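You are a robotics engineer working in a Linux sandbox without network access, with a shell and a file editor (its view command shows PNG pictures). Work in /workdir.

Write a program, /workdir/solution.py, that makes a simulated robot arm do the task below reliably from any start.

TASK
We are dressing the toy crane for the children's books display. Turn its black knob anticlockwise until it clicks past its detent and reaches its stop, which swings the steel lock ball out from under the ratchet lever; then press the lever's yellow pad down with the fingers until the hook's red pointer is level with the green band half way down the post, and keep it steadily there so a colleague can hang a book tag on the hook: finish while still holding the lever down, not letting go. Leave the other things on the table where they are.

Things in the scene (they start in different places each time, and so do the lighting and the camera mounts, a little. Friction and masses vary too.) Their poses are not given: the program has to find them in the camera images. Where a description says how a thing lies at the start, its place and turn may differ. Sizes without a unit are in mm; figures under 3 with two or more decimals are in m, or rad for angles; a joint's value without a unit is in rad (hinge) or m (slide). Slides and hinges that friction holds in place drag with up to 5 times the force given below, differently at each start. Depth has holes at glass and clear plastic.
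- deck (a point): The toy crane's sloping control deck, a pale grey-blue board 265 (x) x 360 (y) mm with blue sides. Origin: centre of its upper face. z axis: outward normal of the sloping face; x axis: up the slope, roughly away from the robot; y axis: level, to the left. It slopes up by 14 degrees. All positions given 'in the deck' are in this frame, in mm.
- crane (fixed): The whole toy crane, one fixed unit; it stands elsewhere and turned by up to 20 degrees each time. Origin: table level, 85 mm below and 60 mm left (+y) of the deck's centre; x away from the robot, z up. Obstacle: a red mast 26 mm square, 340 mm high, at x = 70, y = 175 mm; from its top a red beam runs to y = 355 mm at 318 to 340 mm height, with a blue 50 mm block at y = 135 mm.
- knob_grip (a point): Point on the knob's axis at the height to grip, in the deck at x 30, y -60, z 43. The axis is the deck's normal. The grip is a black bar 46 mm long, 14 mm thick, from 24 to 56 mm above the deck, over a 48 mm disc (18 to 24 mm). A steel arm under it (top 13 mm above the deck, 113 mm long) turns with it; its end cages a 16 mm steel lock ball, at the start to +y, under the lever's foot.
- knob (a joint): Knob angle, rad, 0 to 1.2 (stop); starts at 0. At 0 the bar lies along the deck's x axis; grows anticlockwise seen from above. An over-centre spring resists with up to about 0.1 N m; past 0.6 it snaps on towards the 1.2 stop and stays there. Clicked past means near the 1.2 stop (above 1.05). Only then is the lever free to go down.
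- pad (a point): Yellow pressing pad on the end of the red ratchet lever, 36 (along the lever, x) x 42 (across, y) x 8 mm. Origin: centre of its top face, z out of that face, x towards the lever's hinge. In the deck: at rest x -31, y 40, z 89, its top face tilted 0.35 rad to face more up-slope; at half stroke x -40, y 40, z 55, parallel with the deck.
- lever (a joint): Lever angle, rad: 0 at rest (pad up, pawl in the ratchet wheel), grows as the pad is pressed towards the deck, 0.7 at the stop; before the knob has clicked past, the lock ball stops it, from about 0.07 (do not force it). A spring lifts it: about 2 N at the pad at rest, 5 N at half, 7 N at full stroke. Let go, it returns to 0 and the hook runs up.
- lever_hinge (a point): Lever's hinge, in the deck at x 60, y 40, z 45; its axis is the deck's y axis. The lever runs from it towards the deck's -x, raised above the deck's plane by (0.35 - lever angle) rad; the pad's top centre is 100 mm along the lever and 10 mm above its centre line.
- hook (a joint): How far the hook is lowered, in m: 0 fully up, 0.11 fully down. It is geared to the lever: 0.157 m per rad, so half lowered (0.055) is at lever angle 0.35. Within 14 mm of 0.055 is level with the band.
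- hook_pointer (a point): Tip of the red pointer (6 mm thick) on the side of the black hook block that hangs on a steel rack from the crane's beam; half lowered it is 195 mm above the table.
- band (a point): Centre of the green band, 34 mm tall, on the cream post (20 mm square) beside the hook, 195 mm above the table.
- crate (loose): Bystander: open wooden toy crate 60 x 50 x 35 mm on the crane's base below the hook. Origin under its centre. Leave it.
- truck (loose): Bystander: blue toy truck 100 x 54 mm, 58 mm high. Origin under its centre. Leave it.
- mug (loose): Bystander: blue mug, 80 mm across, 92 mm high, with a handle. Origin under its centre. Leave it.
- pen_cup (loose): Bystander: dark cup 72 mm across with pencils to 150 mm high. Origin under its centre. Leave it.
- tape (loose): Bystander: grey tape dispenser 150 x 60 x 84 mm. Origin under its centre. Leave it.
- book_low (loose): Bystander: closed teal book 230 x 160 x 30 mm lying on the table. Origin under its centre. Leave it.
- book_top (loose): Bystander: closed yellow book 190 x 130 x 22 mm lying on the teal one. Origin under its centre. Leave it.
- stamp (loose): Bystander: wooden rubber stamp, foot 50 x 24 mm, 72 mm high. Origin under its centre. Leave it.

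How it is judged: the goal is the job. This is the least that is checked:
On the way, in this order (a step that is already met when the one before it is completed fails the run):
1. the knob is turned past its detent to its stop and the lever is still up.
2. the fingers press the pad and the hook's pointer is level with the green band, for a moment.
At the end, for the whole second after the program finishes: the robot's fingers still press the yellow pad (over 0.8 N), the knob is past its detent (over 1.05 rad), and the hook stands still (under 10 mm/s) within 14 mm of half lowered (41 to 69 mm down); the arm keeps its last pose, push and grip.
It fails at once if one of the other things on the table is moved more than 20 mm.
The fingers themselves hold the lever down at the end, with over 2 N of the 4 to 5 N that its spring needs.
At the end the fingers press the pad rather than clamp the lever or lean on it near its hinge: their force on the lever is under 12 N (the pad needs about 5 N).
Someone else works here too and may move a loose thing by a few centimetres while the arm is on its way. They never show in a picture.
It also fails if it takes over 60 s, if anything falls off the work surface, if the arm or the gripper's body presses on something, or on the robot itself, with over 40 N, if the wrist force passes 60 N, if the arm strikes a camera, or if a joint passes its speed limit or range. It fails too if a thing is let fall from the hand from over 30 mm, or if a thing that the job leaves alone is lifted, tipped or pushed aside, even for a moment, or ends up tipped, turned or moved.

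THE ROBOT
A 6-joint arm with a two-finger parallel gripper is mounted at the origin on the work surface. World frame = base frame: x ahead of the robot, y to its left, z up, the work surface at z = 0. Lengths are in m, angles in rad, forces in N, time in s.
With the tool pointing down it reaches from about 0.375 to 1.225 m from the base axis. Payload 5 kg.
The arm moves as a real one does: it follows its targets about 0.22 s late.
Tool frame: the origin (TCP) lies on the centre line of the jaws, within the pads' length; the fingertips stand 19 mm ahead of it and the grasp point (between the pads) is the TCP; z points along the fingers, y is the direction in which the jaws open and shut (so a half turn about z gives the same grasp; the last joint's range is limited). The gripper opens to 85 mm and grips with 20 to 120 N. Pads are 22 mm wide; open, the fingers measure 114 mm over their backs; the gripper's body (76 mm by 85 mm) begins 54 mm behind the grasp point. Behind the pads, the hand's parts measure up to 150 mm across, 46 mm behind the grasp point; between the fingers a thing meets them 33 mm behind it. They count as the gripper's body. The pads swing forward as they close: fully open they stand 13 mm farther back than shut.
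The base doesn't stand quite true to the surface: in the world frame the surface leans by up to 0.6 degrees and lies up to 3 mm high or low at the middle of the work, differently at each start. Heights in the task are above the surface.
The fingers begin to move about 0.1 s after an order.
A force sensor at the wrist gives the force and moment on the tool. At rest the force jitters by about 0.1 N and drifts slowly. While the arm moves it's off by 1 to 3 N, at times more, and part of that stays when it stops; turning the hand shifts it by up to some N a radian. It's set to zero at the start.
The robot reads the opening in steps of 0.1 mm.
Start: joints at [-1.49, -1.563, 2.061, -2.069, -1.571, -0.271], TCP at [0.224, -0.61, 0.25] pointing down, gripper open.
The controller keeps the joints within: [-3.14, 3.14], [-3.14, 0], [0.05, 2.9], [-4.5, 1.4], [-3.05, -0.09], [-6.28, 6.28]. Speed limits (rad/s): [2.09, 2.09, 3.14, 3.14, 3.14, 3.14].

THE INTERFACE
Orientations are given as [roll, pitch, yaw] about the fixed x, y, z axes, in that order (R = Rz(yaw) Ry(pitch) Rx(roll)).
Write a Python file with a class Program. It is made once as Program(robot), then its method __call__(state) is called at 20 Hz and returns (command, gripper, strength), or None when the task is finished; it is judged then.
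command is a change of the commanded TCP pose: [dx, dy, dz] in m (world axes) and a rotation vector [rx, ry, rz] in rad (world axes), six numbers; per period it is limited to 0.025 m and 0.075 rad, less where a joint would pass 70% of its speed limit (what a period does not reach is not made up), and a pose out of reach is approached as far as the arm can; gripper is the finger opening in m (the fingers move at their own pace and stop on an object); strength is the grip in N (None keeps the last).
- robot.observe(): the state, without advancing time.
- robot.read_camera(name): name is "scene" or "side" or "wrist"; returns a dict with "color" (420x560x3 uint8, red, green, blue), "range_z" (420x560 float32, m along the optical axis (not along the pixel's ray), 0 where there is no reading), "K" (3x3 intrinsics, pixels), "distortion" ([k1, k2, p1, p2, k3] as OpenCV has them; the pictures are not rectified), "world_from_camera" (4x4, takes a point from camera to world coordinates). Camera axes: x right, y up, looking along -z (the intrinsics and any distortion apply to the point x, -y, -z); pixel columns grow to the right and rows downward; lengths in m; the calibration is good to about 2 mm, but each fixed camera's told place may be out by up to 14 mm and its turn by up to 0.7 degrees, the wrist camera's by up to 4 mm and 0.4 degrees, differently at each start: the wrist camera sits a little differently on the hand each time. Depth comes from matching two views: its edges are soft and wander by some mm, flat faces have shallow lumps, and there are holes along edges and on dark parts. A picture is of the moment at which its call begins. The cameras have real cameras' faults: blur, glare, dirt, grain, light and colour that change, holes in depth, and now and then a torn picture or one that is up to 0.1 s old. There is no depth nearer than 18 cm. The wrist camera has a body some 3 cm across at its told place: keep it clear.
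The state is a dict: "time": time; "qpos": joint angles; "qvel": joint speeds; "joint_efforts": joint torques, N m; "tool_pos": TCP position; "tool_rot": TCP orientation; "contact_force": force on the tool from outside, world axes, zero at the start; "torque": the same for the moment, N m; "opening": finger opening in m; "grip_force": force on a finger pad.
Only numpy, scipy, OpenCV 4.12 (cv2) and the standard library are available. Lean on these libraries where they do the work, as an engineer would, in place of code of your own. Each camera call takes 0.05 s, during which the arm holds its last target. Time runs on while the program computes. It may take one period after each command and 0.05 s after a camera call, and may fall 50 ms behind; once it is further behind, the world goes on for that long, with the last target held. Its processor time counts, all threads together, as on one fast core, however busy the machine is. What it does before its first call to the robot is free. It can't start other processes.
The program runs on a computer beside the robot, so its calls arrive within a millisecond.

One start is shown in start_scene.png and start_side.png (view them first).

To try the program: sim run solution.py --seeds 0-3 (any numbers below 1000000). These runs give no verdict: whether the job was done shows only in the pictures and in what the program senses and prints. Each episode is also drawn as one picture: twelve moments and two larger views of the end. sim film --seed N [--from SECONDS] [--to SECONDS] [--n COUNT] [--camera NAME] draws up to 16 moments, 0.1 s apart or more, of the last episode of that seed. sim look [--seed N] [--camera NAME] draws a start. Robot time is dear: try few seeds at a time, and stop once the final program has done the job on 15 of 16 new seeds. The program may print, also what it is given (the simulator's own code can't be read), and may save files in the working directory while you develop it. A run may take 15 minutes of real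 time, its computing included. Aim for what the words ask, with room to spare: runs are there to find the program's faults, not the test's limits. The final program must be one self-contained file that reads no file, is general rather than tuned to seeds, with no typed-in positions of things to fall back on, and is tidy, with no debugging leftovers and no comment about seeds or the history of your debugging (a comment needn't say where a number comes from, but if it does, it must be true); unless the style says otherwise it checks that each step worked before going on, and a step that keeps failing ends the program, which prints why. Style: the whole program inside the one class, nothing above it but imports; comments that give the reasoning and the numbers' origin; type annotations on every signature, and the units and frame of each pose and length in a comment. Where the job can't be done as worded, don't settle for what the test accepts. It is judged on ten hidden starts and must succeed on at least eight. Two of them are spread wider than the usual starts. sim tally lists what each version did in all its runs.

View /workdir/start_scene.png

View /workdir/start_side.png

```bash
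cd /workdir; ls -la; sim --help; sim run --help; sim look --help; sim film --help; nproc; python3 -c "import matplotlib; print(matplotlib.__version__)"
```

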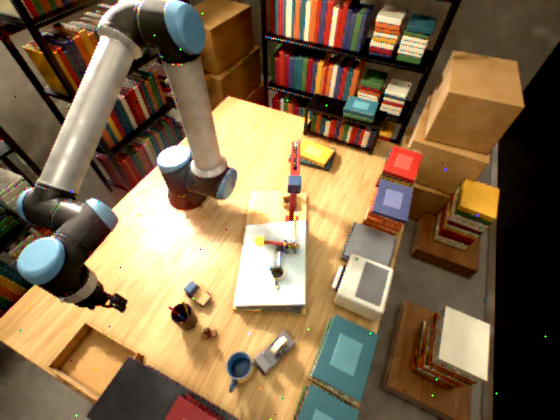

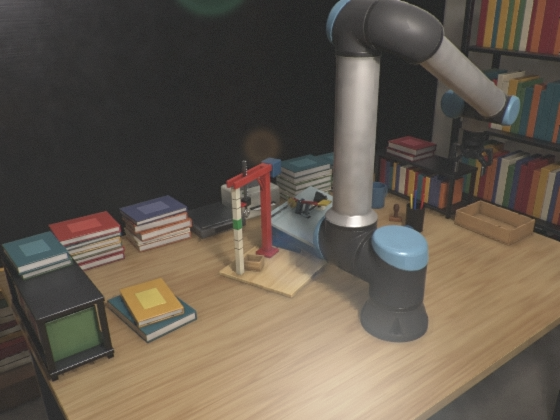

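```text
total 664
drwxr-xr-x  3 agent agent   4096 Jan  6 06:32 .
drwxr-xr-x 23 root  root    4096 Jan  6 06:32 ..
drwxr-xr-x  2 agent agent   4096 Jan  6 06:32 pics
-rw-r--r--  1 agent agent 345479 Jan  1  1970 start_scene.png
-rw-r--r--  1 agent agent 318570 Jan  1  1970 start_side.png
usage: sim [-h] {run,look,film,tally} ...

positional arguments:
  {run,look,film,tally}

options:
  -h, --help            show this help message and exit
usage: sim run [-h] [--seeds SEEDS] [--film] program

positional arguments:
  program

options:
  -h, --help     show this help message and exit
  --seeds SEEDS
  --film
usage: sim look [-h] [--seed SEED] [--camera CAMERA]

options:
  -h, --help       show this help message and exit
  --seed SEED
  --camera CAMERA
usage: sim film [-h] [--seed SEED] [--from START] [--to STOP] [--n N]
                [--camera CAMERA]

options:
  -h, --help       show this help message and exit
  --seed SEED
  --from START
  --to STOP
  --n N
  --camera CAMERA
4
Traceback (most recent call last):
  File "<string>", line 1, in <module>
    import matplotlib; print(matplotlib.__version__)
    ^^^^^^^^^^^^^^^^^
ModuleNotFoundError: No module named 'matplotlib'
```

```bash
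cd /workdir; mkdir -p dev; cat > dev/p0.py <<'E'
import numpy as np, pickle, time, os
class Program:
    def __init__(s, robot):
        s.r=robot
        d={n:robot.read_camera(n) for n in ('scene','side','wrist')}
        d['state']=robot.observe()
        print(d['state'])
        for n in ('scene','side','wrist'):
            print(n,d[n]['K'],d[n]['distortion'],d[n]['world_from_camera'])
        pickle.dump(d,open('/workdir/dev/start_%d.pkl'%(time.time()*1000),'wb'))
    def __call__(s,state): return None
E
sim run dev/p0.py --seeds 0-3; ls dev pics
```

```text
seed 0: ran (1.45 s)
  peaks (forces smoothed over 0.04 s; joint_speed as a share of its limit): {'wrist_N': 0.02, 'joint_speed': 0.0}
  printed:
    {'time': 0.15, 'qpos': array([-1.48997755, -1.56329687,  2.06119724, -2.06878383, -1.57082084,
           -0.27100181]), 'qvel': array([-0.0011872 , -0.0004714 , -0.00124772,  0.00088026, -0.00041609,
           -0.00017587]), 'joint_efforts': array([-1.89834886e-01, -4.17815057e+01, -4.16122011e+01, -4.12066187e+00,
            1.41595682e-02,  1.39040860e-02]), 'tool_pos': array([ 0.22398667, -0.61020316,  0.25034396]), 'tool_rot': array([ 3.14154571e+00, -7.73803786e-05, -1.21897573e+00]), 'contact_force': array([-0.02272178,  0.11010548, -0.07838771]), 'torque': array([ 0.00084251,  0.00961406, -0.01034521]), 'grip_force': 0.0, 'opening': 0.085384}
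    scene [[290.65555556   0.         279.5       ]
     [  0.         290.65555556 209.5       ]
     [  0.           0.           1.        ]] [ 0.001  -0.0002  0.      0.      0.    ] [[ 8.96501826e-01 -3.55190422e-01  2.64809821e-01  7.96573302e-01]
     [ 4.43038957e-01  7.17413041e-01 -5.37619764e-01 -6.52674367e-01]
     [ 9.79371537e-04  5.99298166e-01  8.00525295e-01  1.14179562e+00]
     [ 0.00000000e+00  0.00000000e+00  0.00000000e+00  1.00000000e+00]]
    side [[532.7   0.  292.8]
     [  0.  532.7 218.6]
     [  0.    0.    1. ]] [-0.0148  0.      0.      0.      0.    ] [[-0.5960568   0.33811008 -0.7282842  -0.80490545]
     [-0.80286307 -0.23822837  0.54649624  0.96098792]
     [ 0.01127793  0.91045528  0.41345373  0.87407057]
     [ 0.          0.          0.          1.        ]]
    wrist [[426.46333333   0.         285.35666667]
     [  0.         426.46333333 199.44333333]
     [  0.           0.           1.        ]] [0. 0. 0. 0. 0.] [[-9.38614565e-01  3.28341213e-01  1.05805226e-01  2.40138206e-01]
     [-3.44967275e-01 -8.93842606e-01 -2.86431449e-01 -6.86780135e-01]
     [ 5.25969340e-04 -3.05348071e-01  9.52240662e-01  3.73795006e-01]
     [ 0.00000000e+00  0.00000000e+00  0.00000000e+00  1.00000000e+00]]
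seed 1: ran (1.45 s)
  peaks (forces smoothed over 0.04 s; joint_speed as a share of its limit): {'wrist_N': 0.02, 'joint_speed': 0.0}
  printed:
    {'time': 0.15, 'qpos': array([-1.49001379, -1.56333066,  2.06120378, -2.06880267, -1.57080828,
           -0.27098811]), 'qvel': array([-9.15202970e-04,  5.20254039e-05, -5.03198283e-04, -1.37258251e-03,
           -2.10764455e-03,  5.51143037e-04]), 'joint_efforts': array([ 3.68777748e-01, -4.21637277e+01, -4.14685465e+01, -4.10374860e+00,
            2.67031298e-02, -1.39966449e-02]), 'tool_pos': array([ 0.22396788, -0.61021021,  0.25036332]), 'tool_rot': array([ 3.14154548e+00, -1.25159630e-04, -1.21902568e+00]), 'contact_force': array([ 0.0903059 , -0.01265469,  0.00532202]), 'torque': array([-0.00269117, -0.00661574,  0.01405092]), 'grip_force': 0.0, 'opening': 0.085384}
    scene [[290.65555556   0.         279.5       ]
     [  0.         290.65555556 209.5       ]
     [  0.           0.           1.        ]] [ 0.001  -0.0002  0.      0.      0.    ] [[ 8.98194354e-01 -3.44225377e-01  2.73415055e-01  8.11691913e-01]
     [ 4.39597762e-01  7.02133550e-01 -5.60144878e-01 -6.64787099e-01]
     [ 8.42198710e-04  6.23311613e-01  7.81973096e-01  1.09428554e+00]
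     [ 0.00000000e+00  0.00000000e+00  0.00000000e+00  1.00000000e+00]]
    side [[532.7   0.  292.8]
     [  0.  532.7 218.6]
     [  0.    0.    1. ]] [-0.0148  0.      0.      0.      0.    ] [[-0.61353992  0.3216333  -0.721194   -0.79792603]
     [-0.78956414 -0.26436806  0.55380321  0.97981994]
     [-0.01253911  0.9092093   0.41615049  0.89114402]
     [ 0.          0.          0.          1.        ]]
    wrist [[426.46333333   0.         285.35666667]
     [  0.         426.46333333 199.44333333]
     [  0.           0.           1.        ]] [0. 0. 0. 0. 0.] [[-9.38614487e-01  3.28341409e-01  1.05805309e-01  2.40139098e-01]
     [-3.44967488e-01 -8.93842537e-01 -2.86431409e-01 -6.86780168e-01]
     [ 5.25993094e-04 -3.05348062e-01  9.52240665e-01  3.73799595e-01]
     [ 0.00000000e+00  0.00000000e+00  0.00000000e+00  1.00000000e+00]]
seed 2: ran (1.45 s)
  peaks (forces smoothed over 0.04 s; joint_speed as a share of its limit): {'wrist_N': 0.03, 'joint_speed': 0.0}
  printed:
    {'time': 0.15, 'qpos': array([-1.48997299, -1.56332017,  2.0612242 , -2.06882274, -1.57079352,
           -0.27100787]), 'qvel': array([ 0.00332084,  0.00040787, -0.00256704,  0.00156399,  0.00038254,
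            0.00062668]), 'joint_efforts': array([-3.38632617e-01, -4.16694921e+01, -4.16606541e+01, -4.12241012e+00,
            6.25340899e-03,  1.22417136e-04]), 'tool_pos': array([ 0.22399637, -0.61019583,  0.25034646]), 'tool_rot': array([ 3.14156260e+00, -1.18666721e-04, -1.21896512e+00]), 'contact_force': array([-0.07788495,  0.04422096,  0.05609881]), 'torque': array([-0.003981  , -0.01711823,  0.00892044]), 'grip_force': 0.0, 'opening': 0.085384}
    scene [[290.65555556   0.         279.5       ]
     [  0.         290.65555556 209.5       ]
     [  0.           0.           1.        ]] [ 0.001  -0.0002  0.      0.      0.    ] [[ 0.89597793 -0.35289395  0.26960974  0.81114351]
     [ 0.44403834  0.72187362 -0.53078096 -0.64146687]
     [-0.00731477  0.59528509  0.80348128  1.11618453]
     [ 0.          0.          0.          1.        ]]
    side [[532.7   0.  292.8]
     [  0.  532.7 218.6]
     [  0.    0.    1. ]] [-0.0148  0.      0.      0.      0.    ] [[-0.60197385  0.32476901 -0.72948789 -0.8083697 ]
     [-0.79848007 -0.25346425  0.5460636   0.98190748]
     [-0.00755457  0.91119754  0.41190044  0.90832805]
     [ 0.          0.          0.          1.        ]]
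    wrist [[426.46333333   0.         285.35666667]
     [  0.         426.46333333 199.44333333]
     [  0.           0.           1.        ]] [0. 0. 0. 0. 0.] [[-9.38614512e-01  3.28341377e-01  1.05805186e-01  2.40135681e-01]
     [-3.44967420e-01 -8.93842578e-01 -2.86431362e-01 -6.86775269e-01]
     [ 5.25912487e-04 -3.05347976e-01  9.52240693e-01  3.73806403e-01]
     [ 0.00000000e+00  0.00000000e+00  0.00000000e+00  1.00000000e+00]]
seed 3: ran (1.45 s)
  peaks (forces smoothed over 0.04 s; joint_speed as a share of its limit): {'wrist_N': 0.04, 'joint_speed': 0.0}
  printed:
    {'time': 0.15, 'qpos': array([-1.48996733, -1.56325251,  2.06121061, -2.06882915, -1.57080448,
           -0.27103295]), 'qvel': array([-0.00071992, -0.00077165, -0.00065897, -0.00059533,  0.00143699,
            0.00075268]), 'joint_efforts': array([-4.68076404e-01, -4.20105964e+01, -4.15086776e+01, -4.11228965e+00,
           -2.18605353e-02,  1.76907577e-03]), 'tool_pos': array([ 0.22399798, -0.61020857,  0.25031331]), 'tool_rot': array([ 3.14156479e+00, -6.98146441e-05, -1.21893438e+00]), 'contact_force': array([ 0.03986516, -0.05455332, -0.13971954]), 'torque': array([-0.00080688,  0.00071692, -0.01431801]), 'grip_force': 0.0, 'opening': 0.085384}
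    scene [[290.65555556   0.         279.5       ]
     [  0.         290.65555556 209.5       ]
     [  0.           0.           1.        ]] [ 0.001  -0.0002  0.      0.      0.    ] [[ 0.89081605 -0.37144132  0.26168321  0.80380379]
     [ 0.45430447  0.71881153 -0.52622945 -0.65057071]
     [ 0.00736245  0.58765749  0.8090763   1.12150427]
     [ 0.          0.          0.          1.        ]]
    side [[532.7   0.  292.8]
     [  0.  532.7 218.6]
     [  0.    0.    1. ]] [-0.0148  0.      0.      0.      0.    ] [[-0.60977558  0.30282846 -0.73244021 -0.8342636 ]
     [-0.79253565 -0.22386772  0.56724817  0.99487368]
     [ 0.00780917  0.92637906  0.37651142  0.85775855]
     [ 0.          0.          0.          1.        ]]
    wrist [[426.46333333   0.         285.35666667]
     [  0.         426.46333333 199.44333333]
     [  0.           0.           1.        ]] [0. 0. 0. 0. 0.] [[-9.38614483e-01  3.28341484e-01  1.05805110e-01  2.40137377e-01]
     [-3.44967498e-01 -8.93842553e-01 -2.86431346e-01 -6.86778547e-01]
     [ 5.25816537e-04 -3.05347935e-01  9.52240706e-01  3.73797823e-01]
     [ 0.00000000e+00  0.00000000e+00  0.00000000e+00  1.00000000e+00]]
4 run
dev:
p0.py
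start_1799217202266.pkl
start_1799217202271.pkl
start_1799217202411.pkl
start_1799217202445.pkl

pics:
```

```bash
cd /workdir; cat > dev/u.py <<'E'
import numpy as np, cv2, pickle, glob
def cloud(f):
    z=f['range_z']; h,w=z.shape
    uv=np.stack(np.meshgrid(np.arange(w),np.arange(h)),-1).reshape(-1,1,2).astype(np.float32)
    n=cv2.undistortPoints(uv,np.array(f['K']),np.array(f['distortion'])).reshape(h,w,2)
    p=np.stack([n[...,0]*z,-n[...,1]*z,-z],-1); T=np.array(f['world_from_camera'])
    return p@T[:3,:3].T+T[:3,3]
E
cat > dev/v0.py <<'E'
from u import *
rows=[]
for p in sorted(glob.glob('start_*.pkl')):
    d=pickle.load(open(p,'rb')); f=d['scene']; P=cloud(f)
    h=cv2.applyColorMap(np.clip(P[...,2]/0.25*255+20,0,255).astype(np.uint8),cv2.COLORMAP_TURBO); h[f['range_z']==0]=0
    rows.append(np.hstack([f['color'][...,::-1],h,d['wrist']['color'][...,::-1]]))
cv2.imwrite('a.png',np.vstack(rows))
E
cd dev; python3 v0.py
```

View /workdir/dev/a.png

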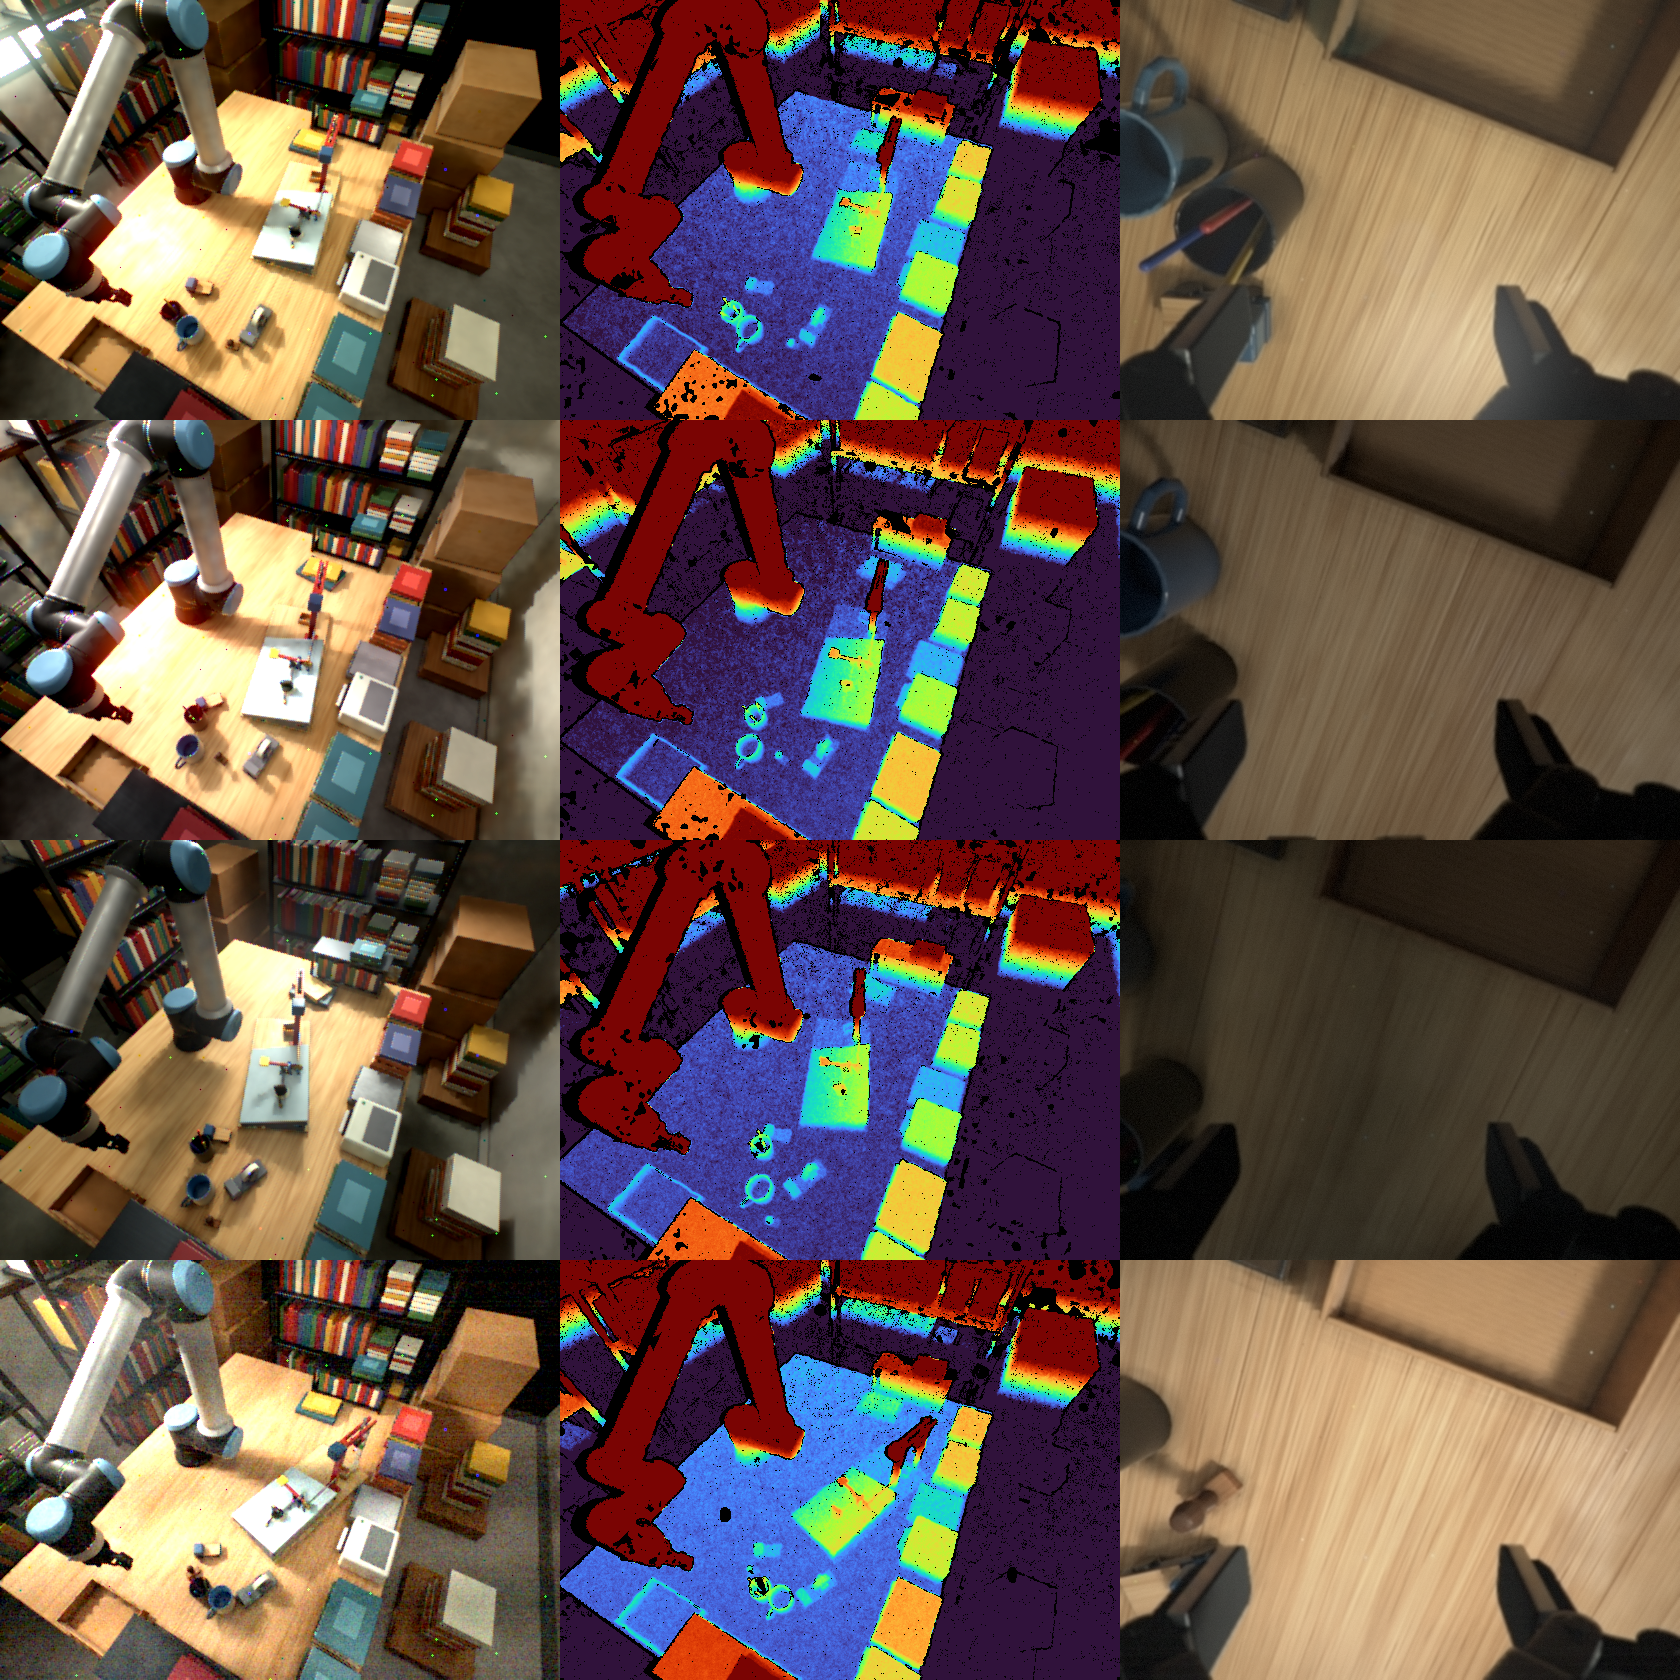

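```bash
cd /workdir; cat > dev/p1.py <<'E'
import numpy as np, cv2, pickle, time
from scipy import ndimage
from scipy.spatial.transform import Rotation as Rot
class Program:
    def __init__(s, robot):
        s.r=robot; s.opening=0.085; s.state=robot.observe(); s.g=s.job(); s.log={}
        s.p=np.array(s.state['tool_pos']); s.R=Rot.from_euler('xyz',s.state['tool_rot'])
    def __call__(s,state):
        s.state=state
        c=next(s.g,None)
        return None if c is None else (c,s.opening,20.)
    def cloud(s,f):
        z=f['range_z']; h,w=z.shape
        uv=np.stack(np.meshgrid(np.arange(w),np.arange(h)),-1).reshape(-1,1,2).astype(np.float32)
        n=cv2.undistortPoints(uv,np.array(f['K']),np.array(f['distortion'])).reshape(h,w,2)
        p=np.stack([n[...,0]*z,-n[...,1]*z,-z],-1); T=np.array(f['world_from_camera'])
        P=p@T[:3,:3].T+T[:3,3]; P[z<=0]=np.nan
        return P
    def coarse(s,f):
        P=s.cloud(f); r=np.hypot(P[...,0],P[...,1])
        m=(P[...,2]>0.03)&(P[...,2]<0.145)&(r>0.3)&(r<1.2)&(P[...,0]>0)
        Q=P[m]; sl=np.radians(14); cands=[]
        for yaw in np.radians(np.arange(-40,41,4)):
            n=Rot.from_euler('yz',[-sl,yaw]).as_matrix()[:,2]
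            d=Q@n; h,e=np.histogram(d,np.arange(d.min(),d.max(),0.003)); h=np.convolve(h,[1,1,1],'same')
            k=h.argmax(); cands.append((h[k],n,e[k]+0.0015))
        _,n,d=max(cands,key=lambda c:c[0])
        for i in range(3):
            on=m&(np.abs(P@n-d)<0.006)
            on2=cv2.morphologyEx(cv2.morphologyEx(on.astype(np.uint8),cv2.MORPH_CLOSE,np.ones((3,3))),cv2.MORPH_OPEN,np.ones((5,5)))
            L,k=ndimage.label(on2); b=np.bincount(L.ravel())[1:].argmax()+1
            Q=P[(L==b)&on]; c=Q.mean(0); n=np.linalg.svd(Q-c,full_matrices=False)[2][2]; n*=np.sign(n[2]); d=c@n
        y=np.cross([0,0,1],-n); y/=np.linalg.norm(y); x=np.cross(y,n); R=np.c_[x,y,n]
        (cx,cy),(w,h),a=cv2.minAreaRect(((Q-c)@R)[:,:2].astype(np.float32))
        a=(a+45)%90-45
        c=c+R@[cx,cy,0]; R=R@Rot.from_euler('z',a,degrees=True).as_matrix()
        print('coarse',c,w,h,a,Rot.from_matrix(R).as_euler('xyz',degrees=True))
        return c,Rot.from_matrix(R)
    def move(s,p,R,v=0.3,w=0.9):
        p0,R0=s.p,s.R; rv=(R*R0.inv()).as_rotvec()
        n=int(max(np.linalg.norm(p-p0)/v,np.linalg.norm(rv)/w,0.3)*1.5/0.05)+1
        for i in range(1,n+1):
            t=i/n; t=t*t*(3-2*t); pi=p0+t*(p-p0); Ri=Rot.from_rotvec(rv*t)*R0
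            c=np.r_[pi-s.p,(Ri*s.R.inv()).as_rotvec()]; s.p,s.R=pi,Ri
            yield c
    def wait(s,t):
        for i in range(int(t/0.05)): yield np.zeros(6)
    def snap(s,name):
        yield from s.wait(0.7)
        s.log[name]=[s.r.read_camera('wrist') for i in range(3)]; s.log[name+'_side']=s.r.read_camera('side'); s.log[name+'_state']=s.state
        print(name,s.state['time'],(s.state['tool_pos']-s.p)*1e3,s.state['contact_force'],s.state['qpos'])
    def job(s):
        f=s.r.read_camera('scene'); s.log['scene']=f
        c,D=s.coarse(f); s.log['deck']=(c,D.as_matrix())
        F=Rot.from_euler('x',np.pi)
        yield from s.move(np.r_[s.p[:2],0.42],s.R)
        yaw=D.as_euler('xyz')[2]; R=Rot.from_euler('z',yaw)*F
        p=c+Rot.from_euler('z',yaw).apply([0.02,-0.02,0]); p[2]=0.42
        yield from s.move(p,R)
        yield from s.snap('high')
        yield from s.move(c+D.apply([0.0,-0.02,0.18]),D*F)
        yield from s.snap('low')
        yield from s.move(c+D.apply([0.03,-0.06,0.14]),D*F)
        yield from s.snap('knob')
        pickle.dump(s.log,open('/workdir/dev/look_%d.pkl'%(c[0]*1e4),'wb'))
E
cd dev; python3 - <<'E'
from p1 import *
import glob
for p in sorted(glob.glob('start_*.pkl')):
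    d=pickle.load(open(p,'rb')); t=time.time(); Program.__new__(Program).coarse(d['scene']); print(time.time()-t)
E
```

```text
coarse [0.54966847 0.00073511 0.08588295] 0.3584057688713074 0.26222920417785645 -5.76092529296875 [  1.46020023 -14.17551204   8.4533876 ]
0.05263686180114746
coarse [ 0.58140326 -0.15780938  0.07699097] 0.26507022976875305 0.3634944558143616 1.1454036235809326 [ -0.2991771  -14.63655962  13.11434285]
0.04111433029174805
coarse [ 0.51496649 -0.09219536  0.08097703] 0.36383137106895447 0.2645530700683594 -2.4307022094726562 [  0.60612006 -13.99340801  20.96759433]
0.03817462921142578
coarse [ 0.54150033 -0.10489572  0.10002178] 0.35730546712875366 0.27376240491867065 -2.5220565795898438 [  0.5896088  -13.14991443 -19.88683421]
0.03771543502807617
```

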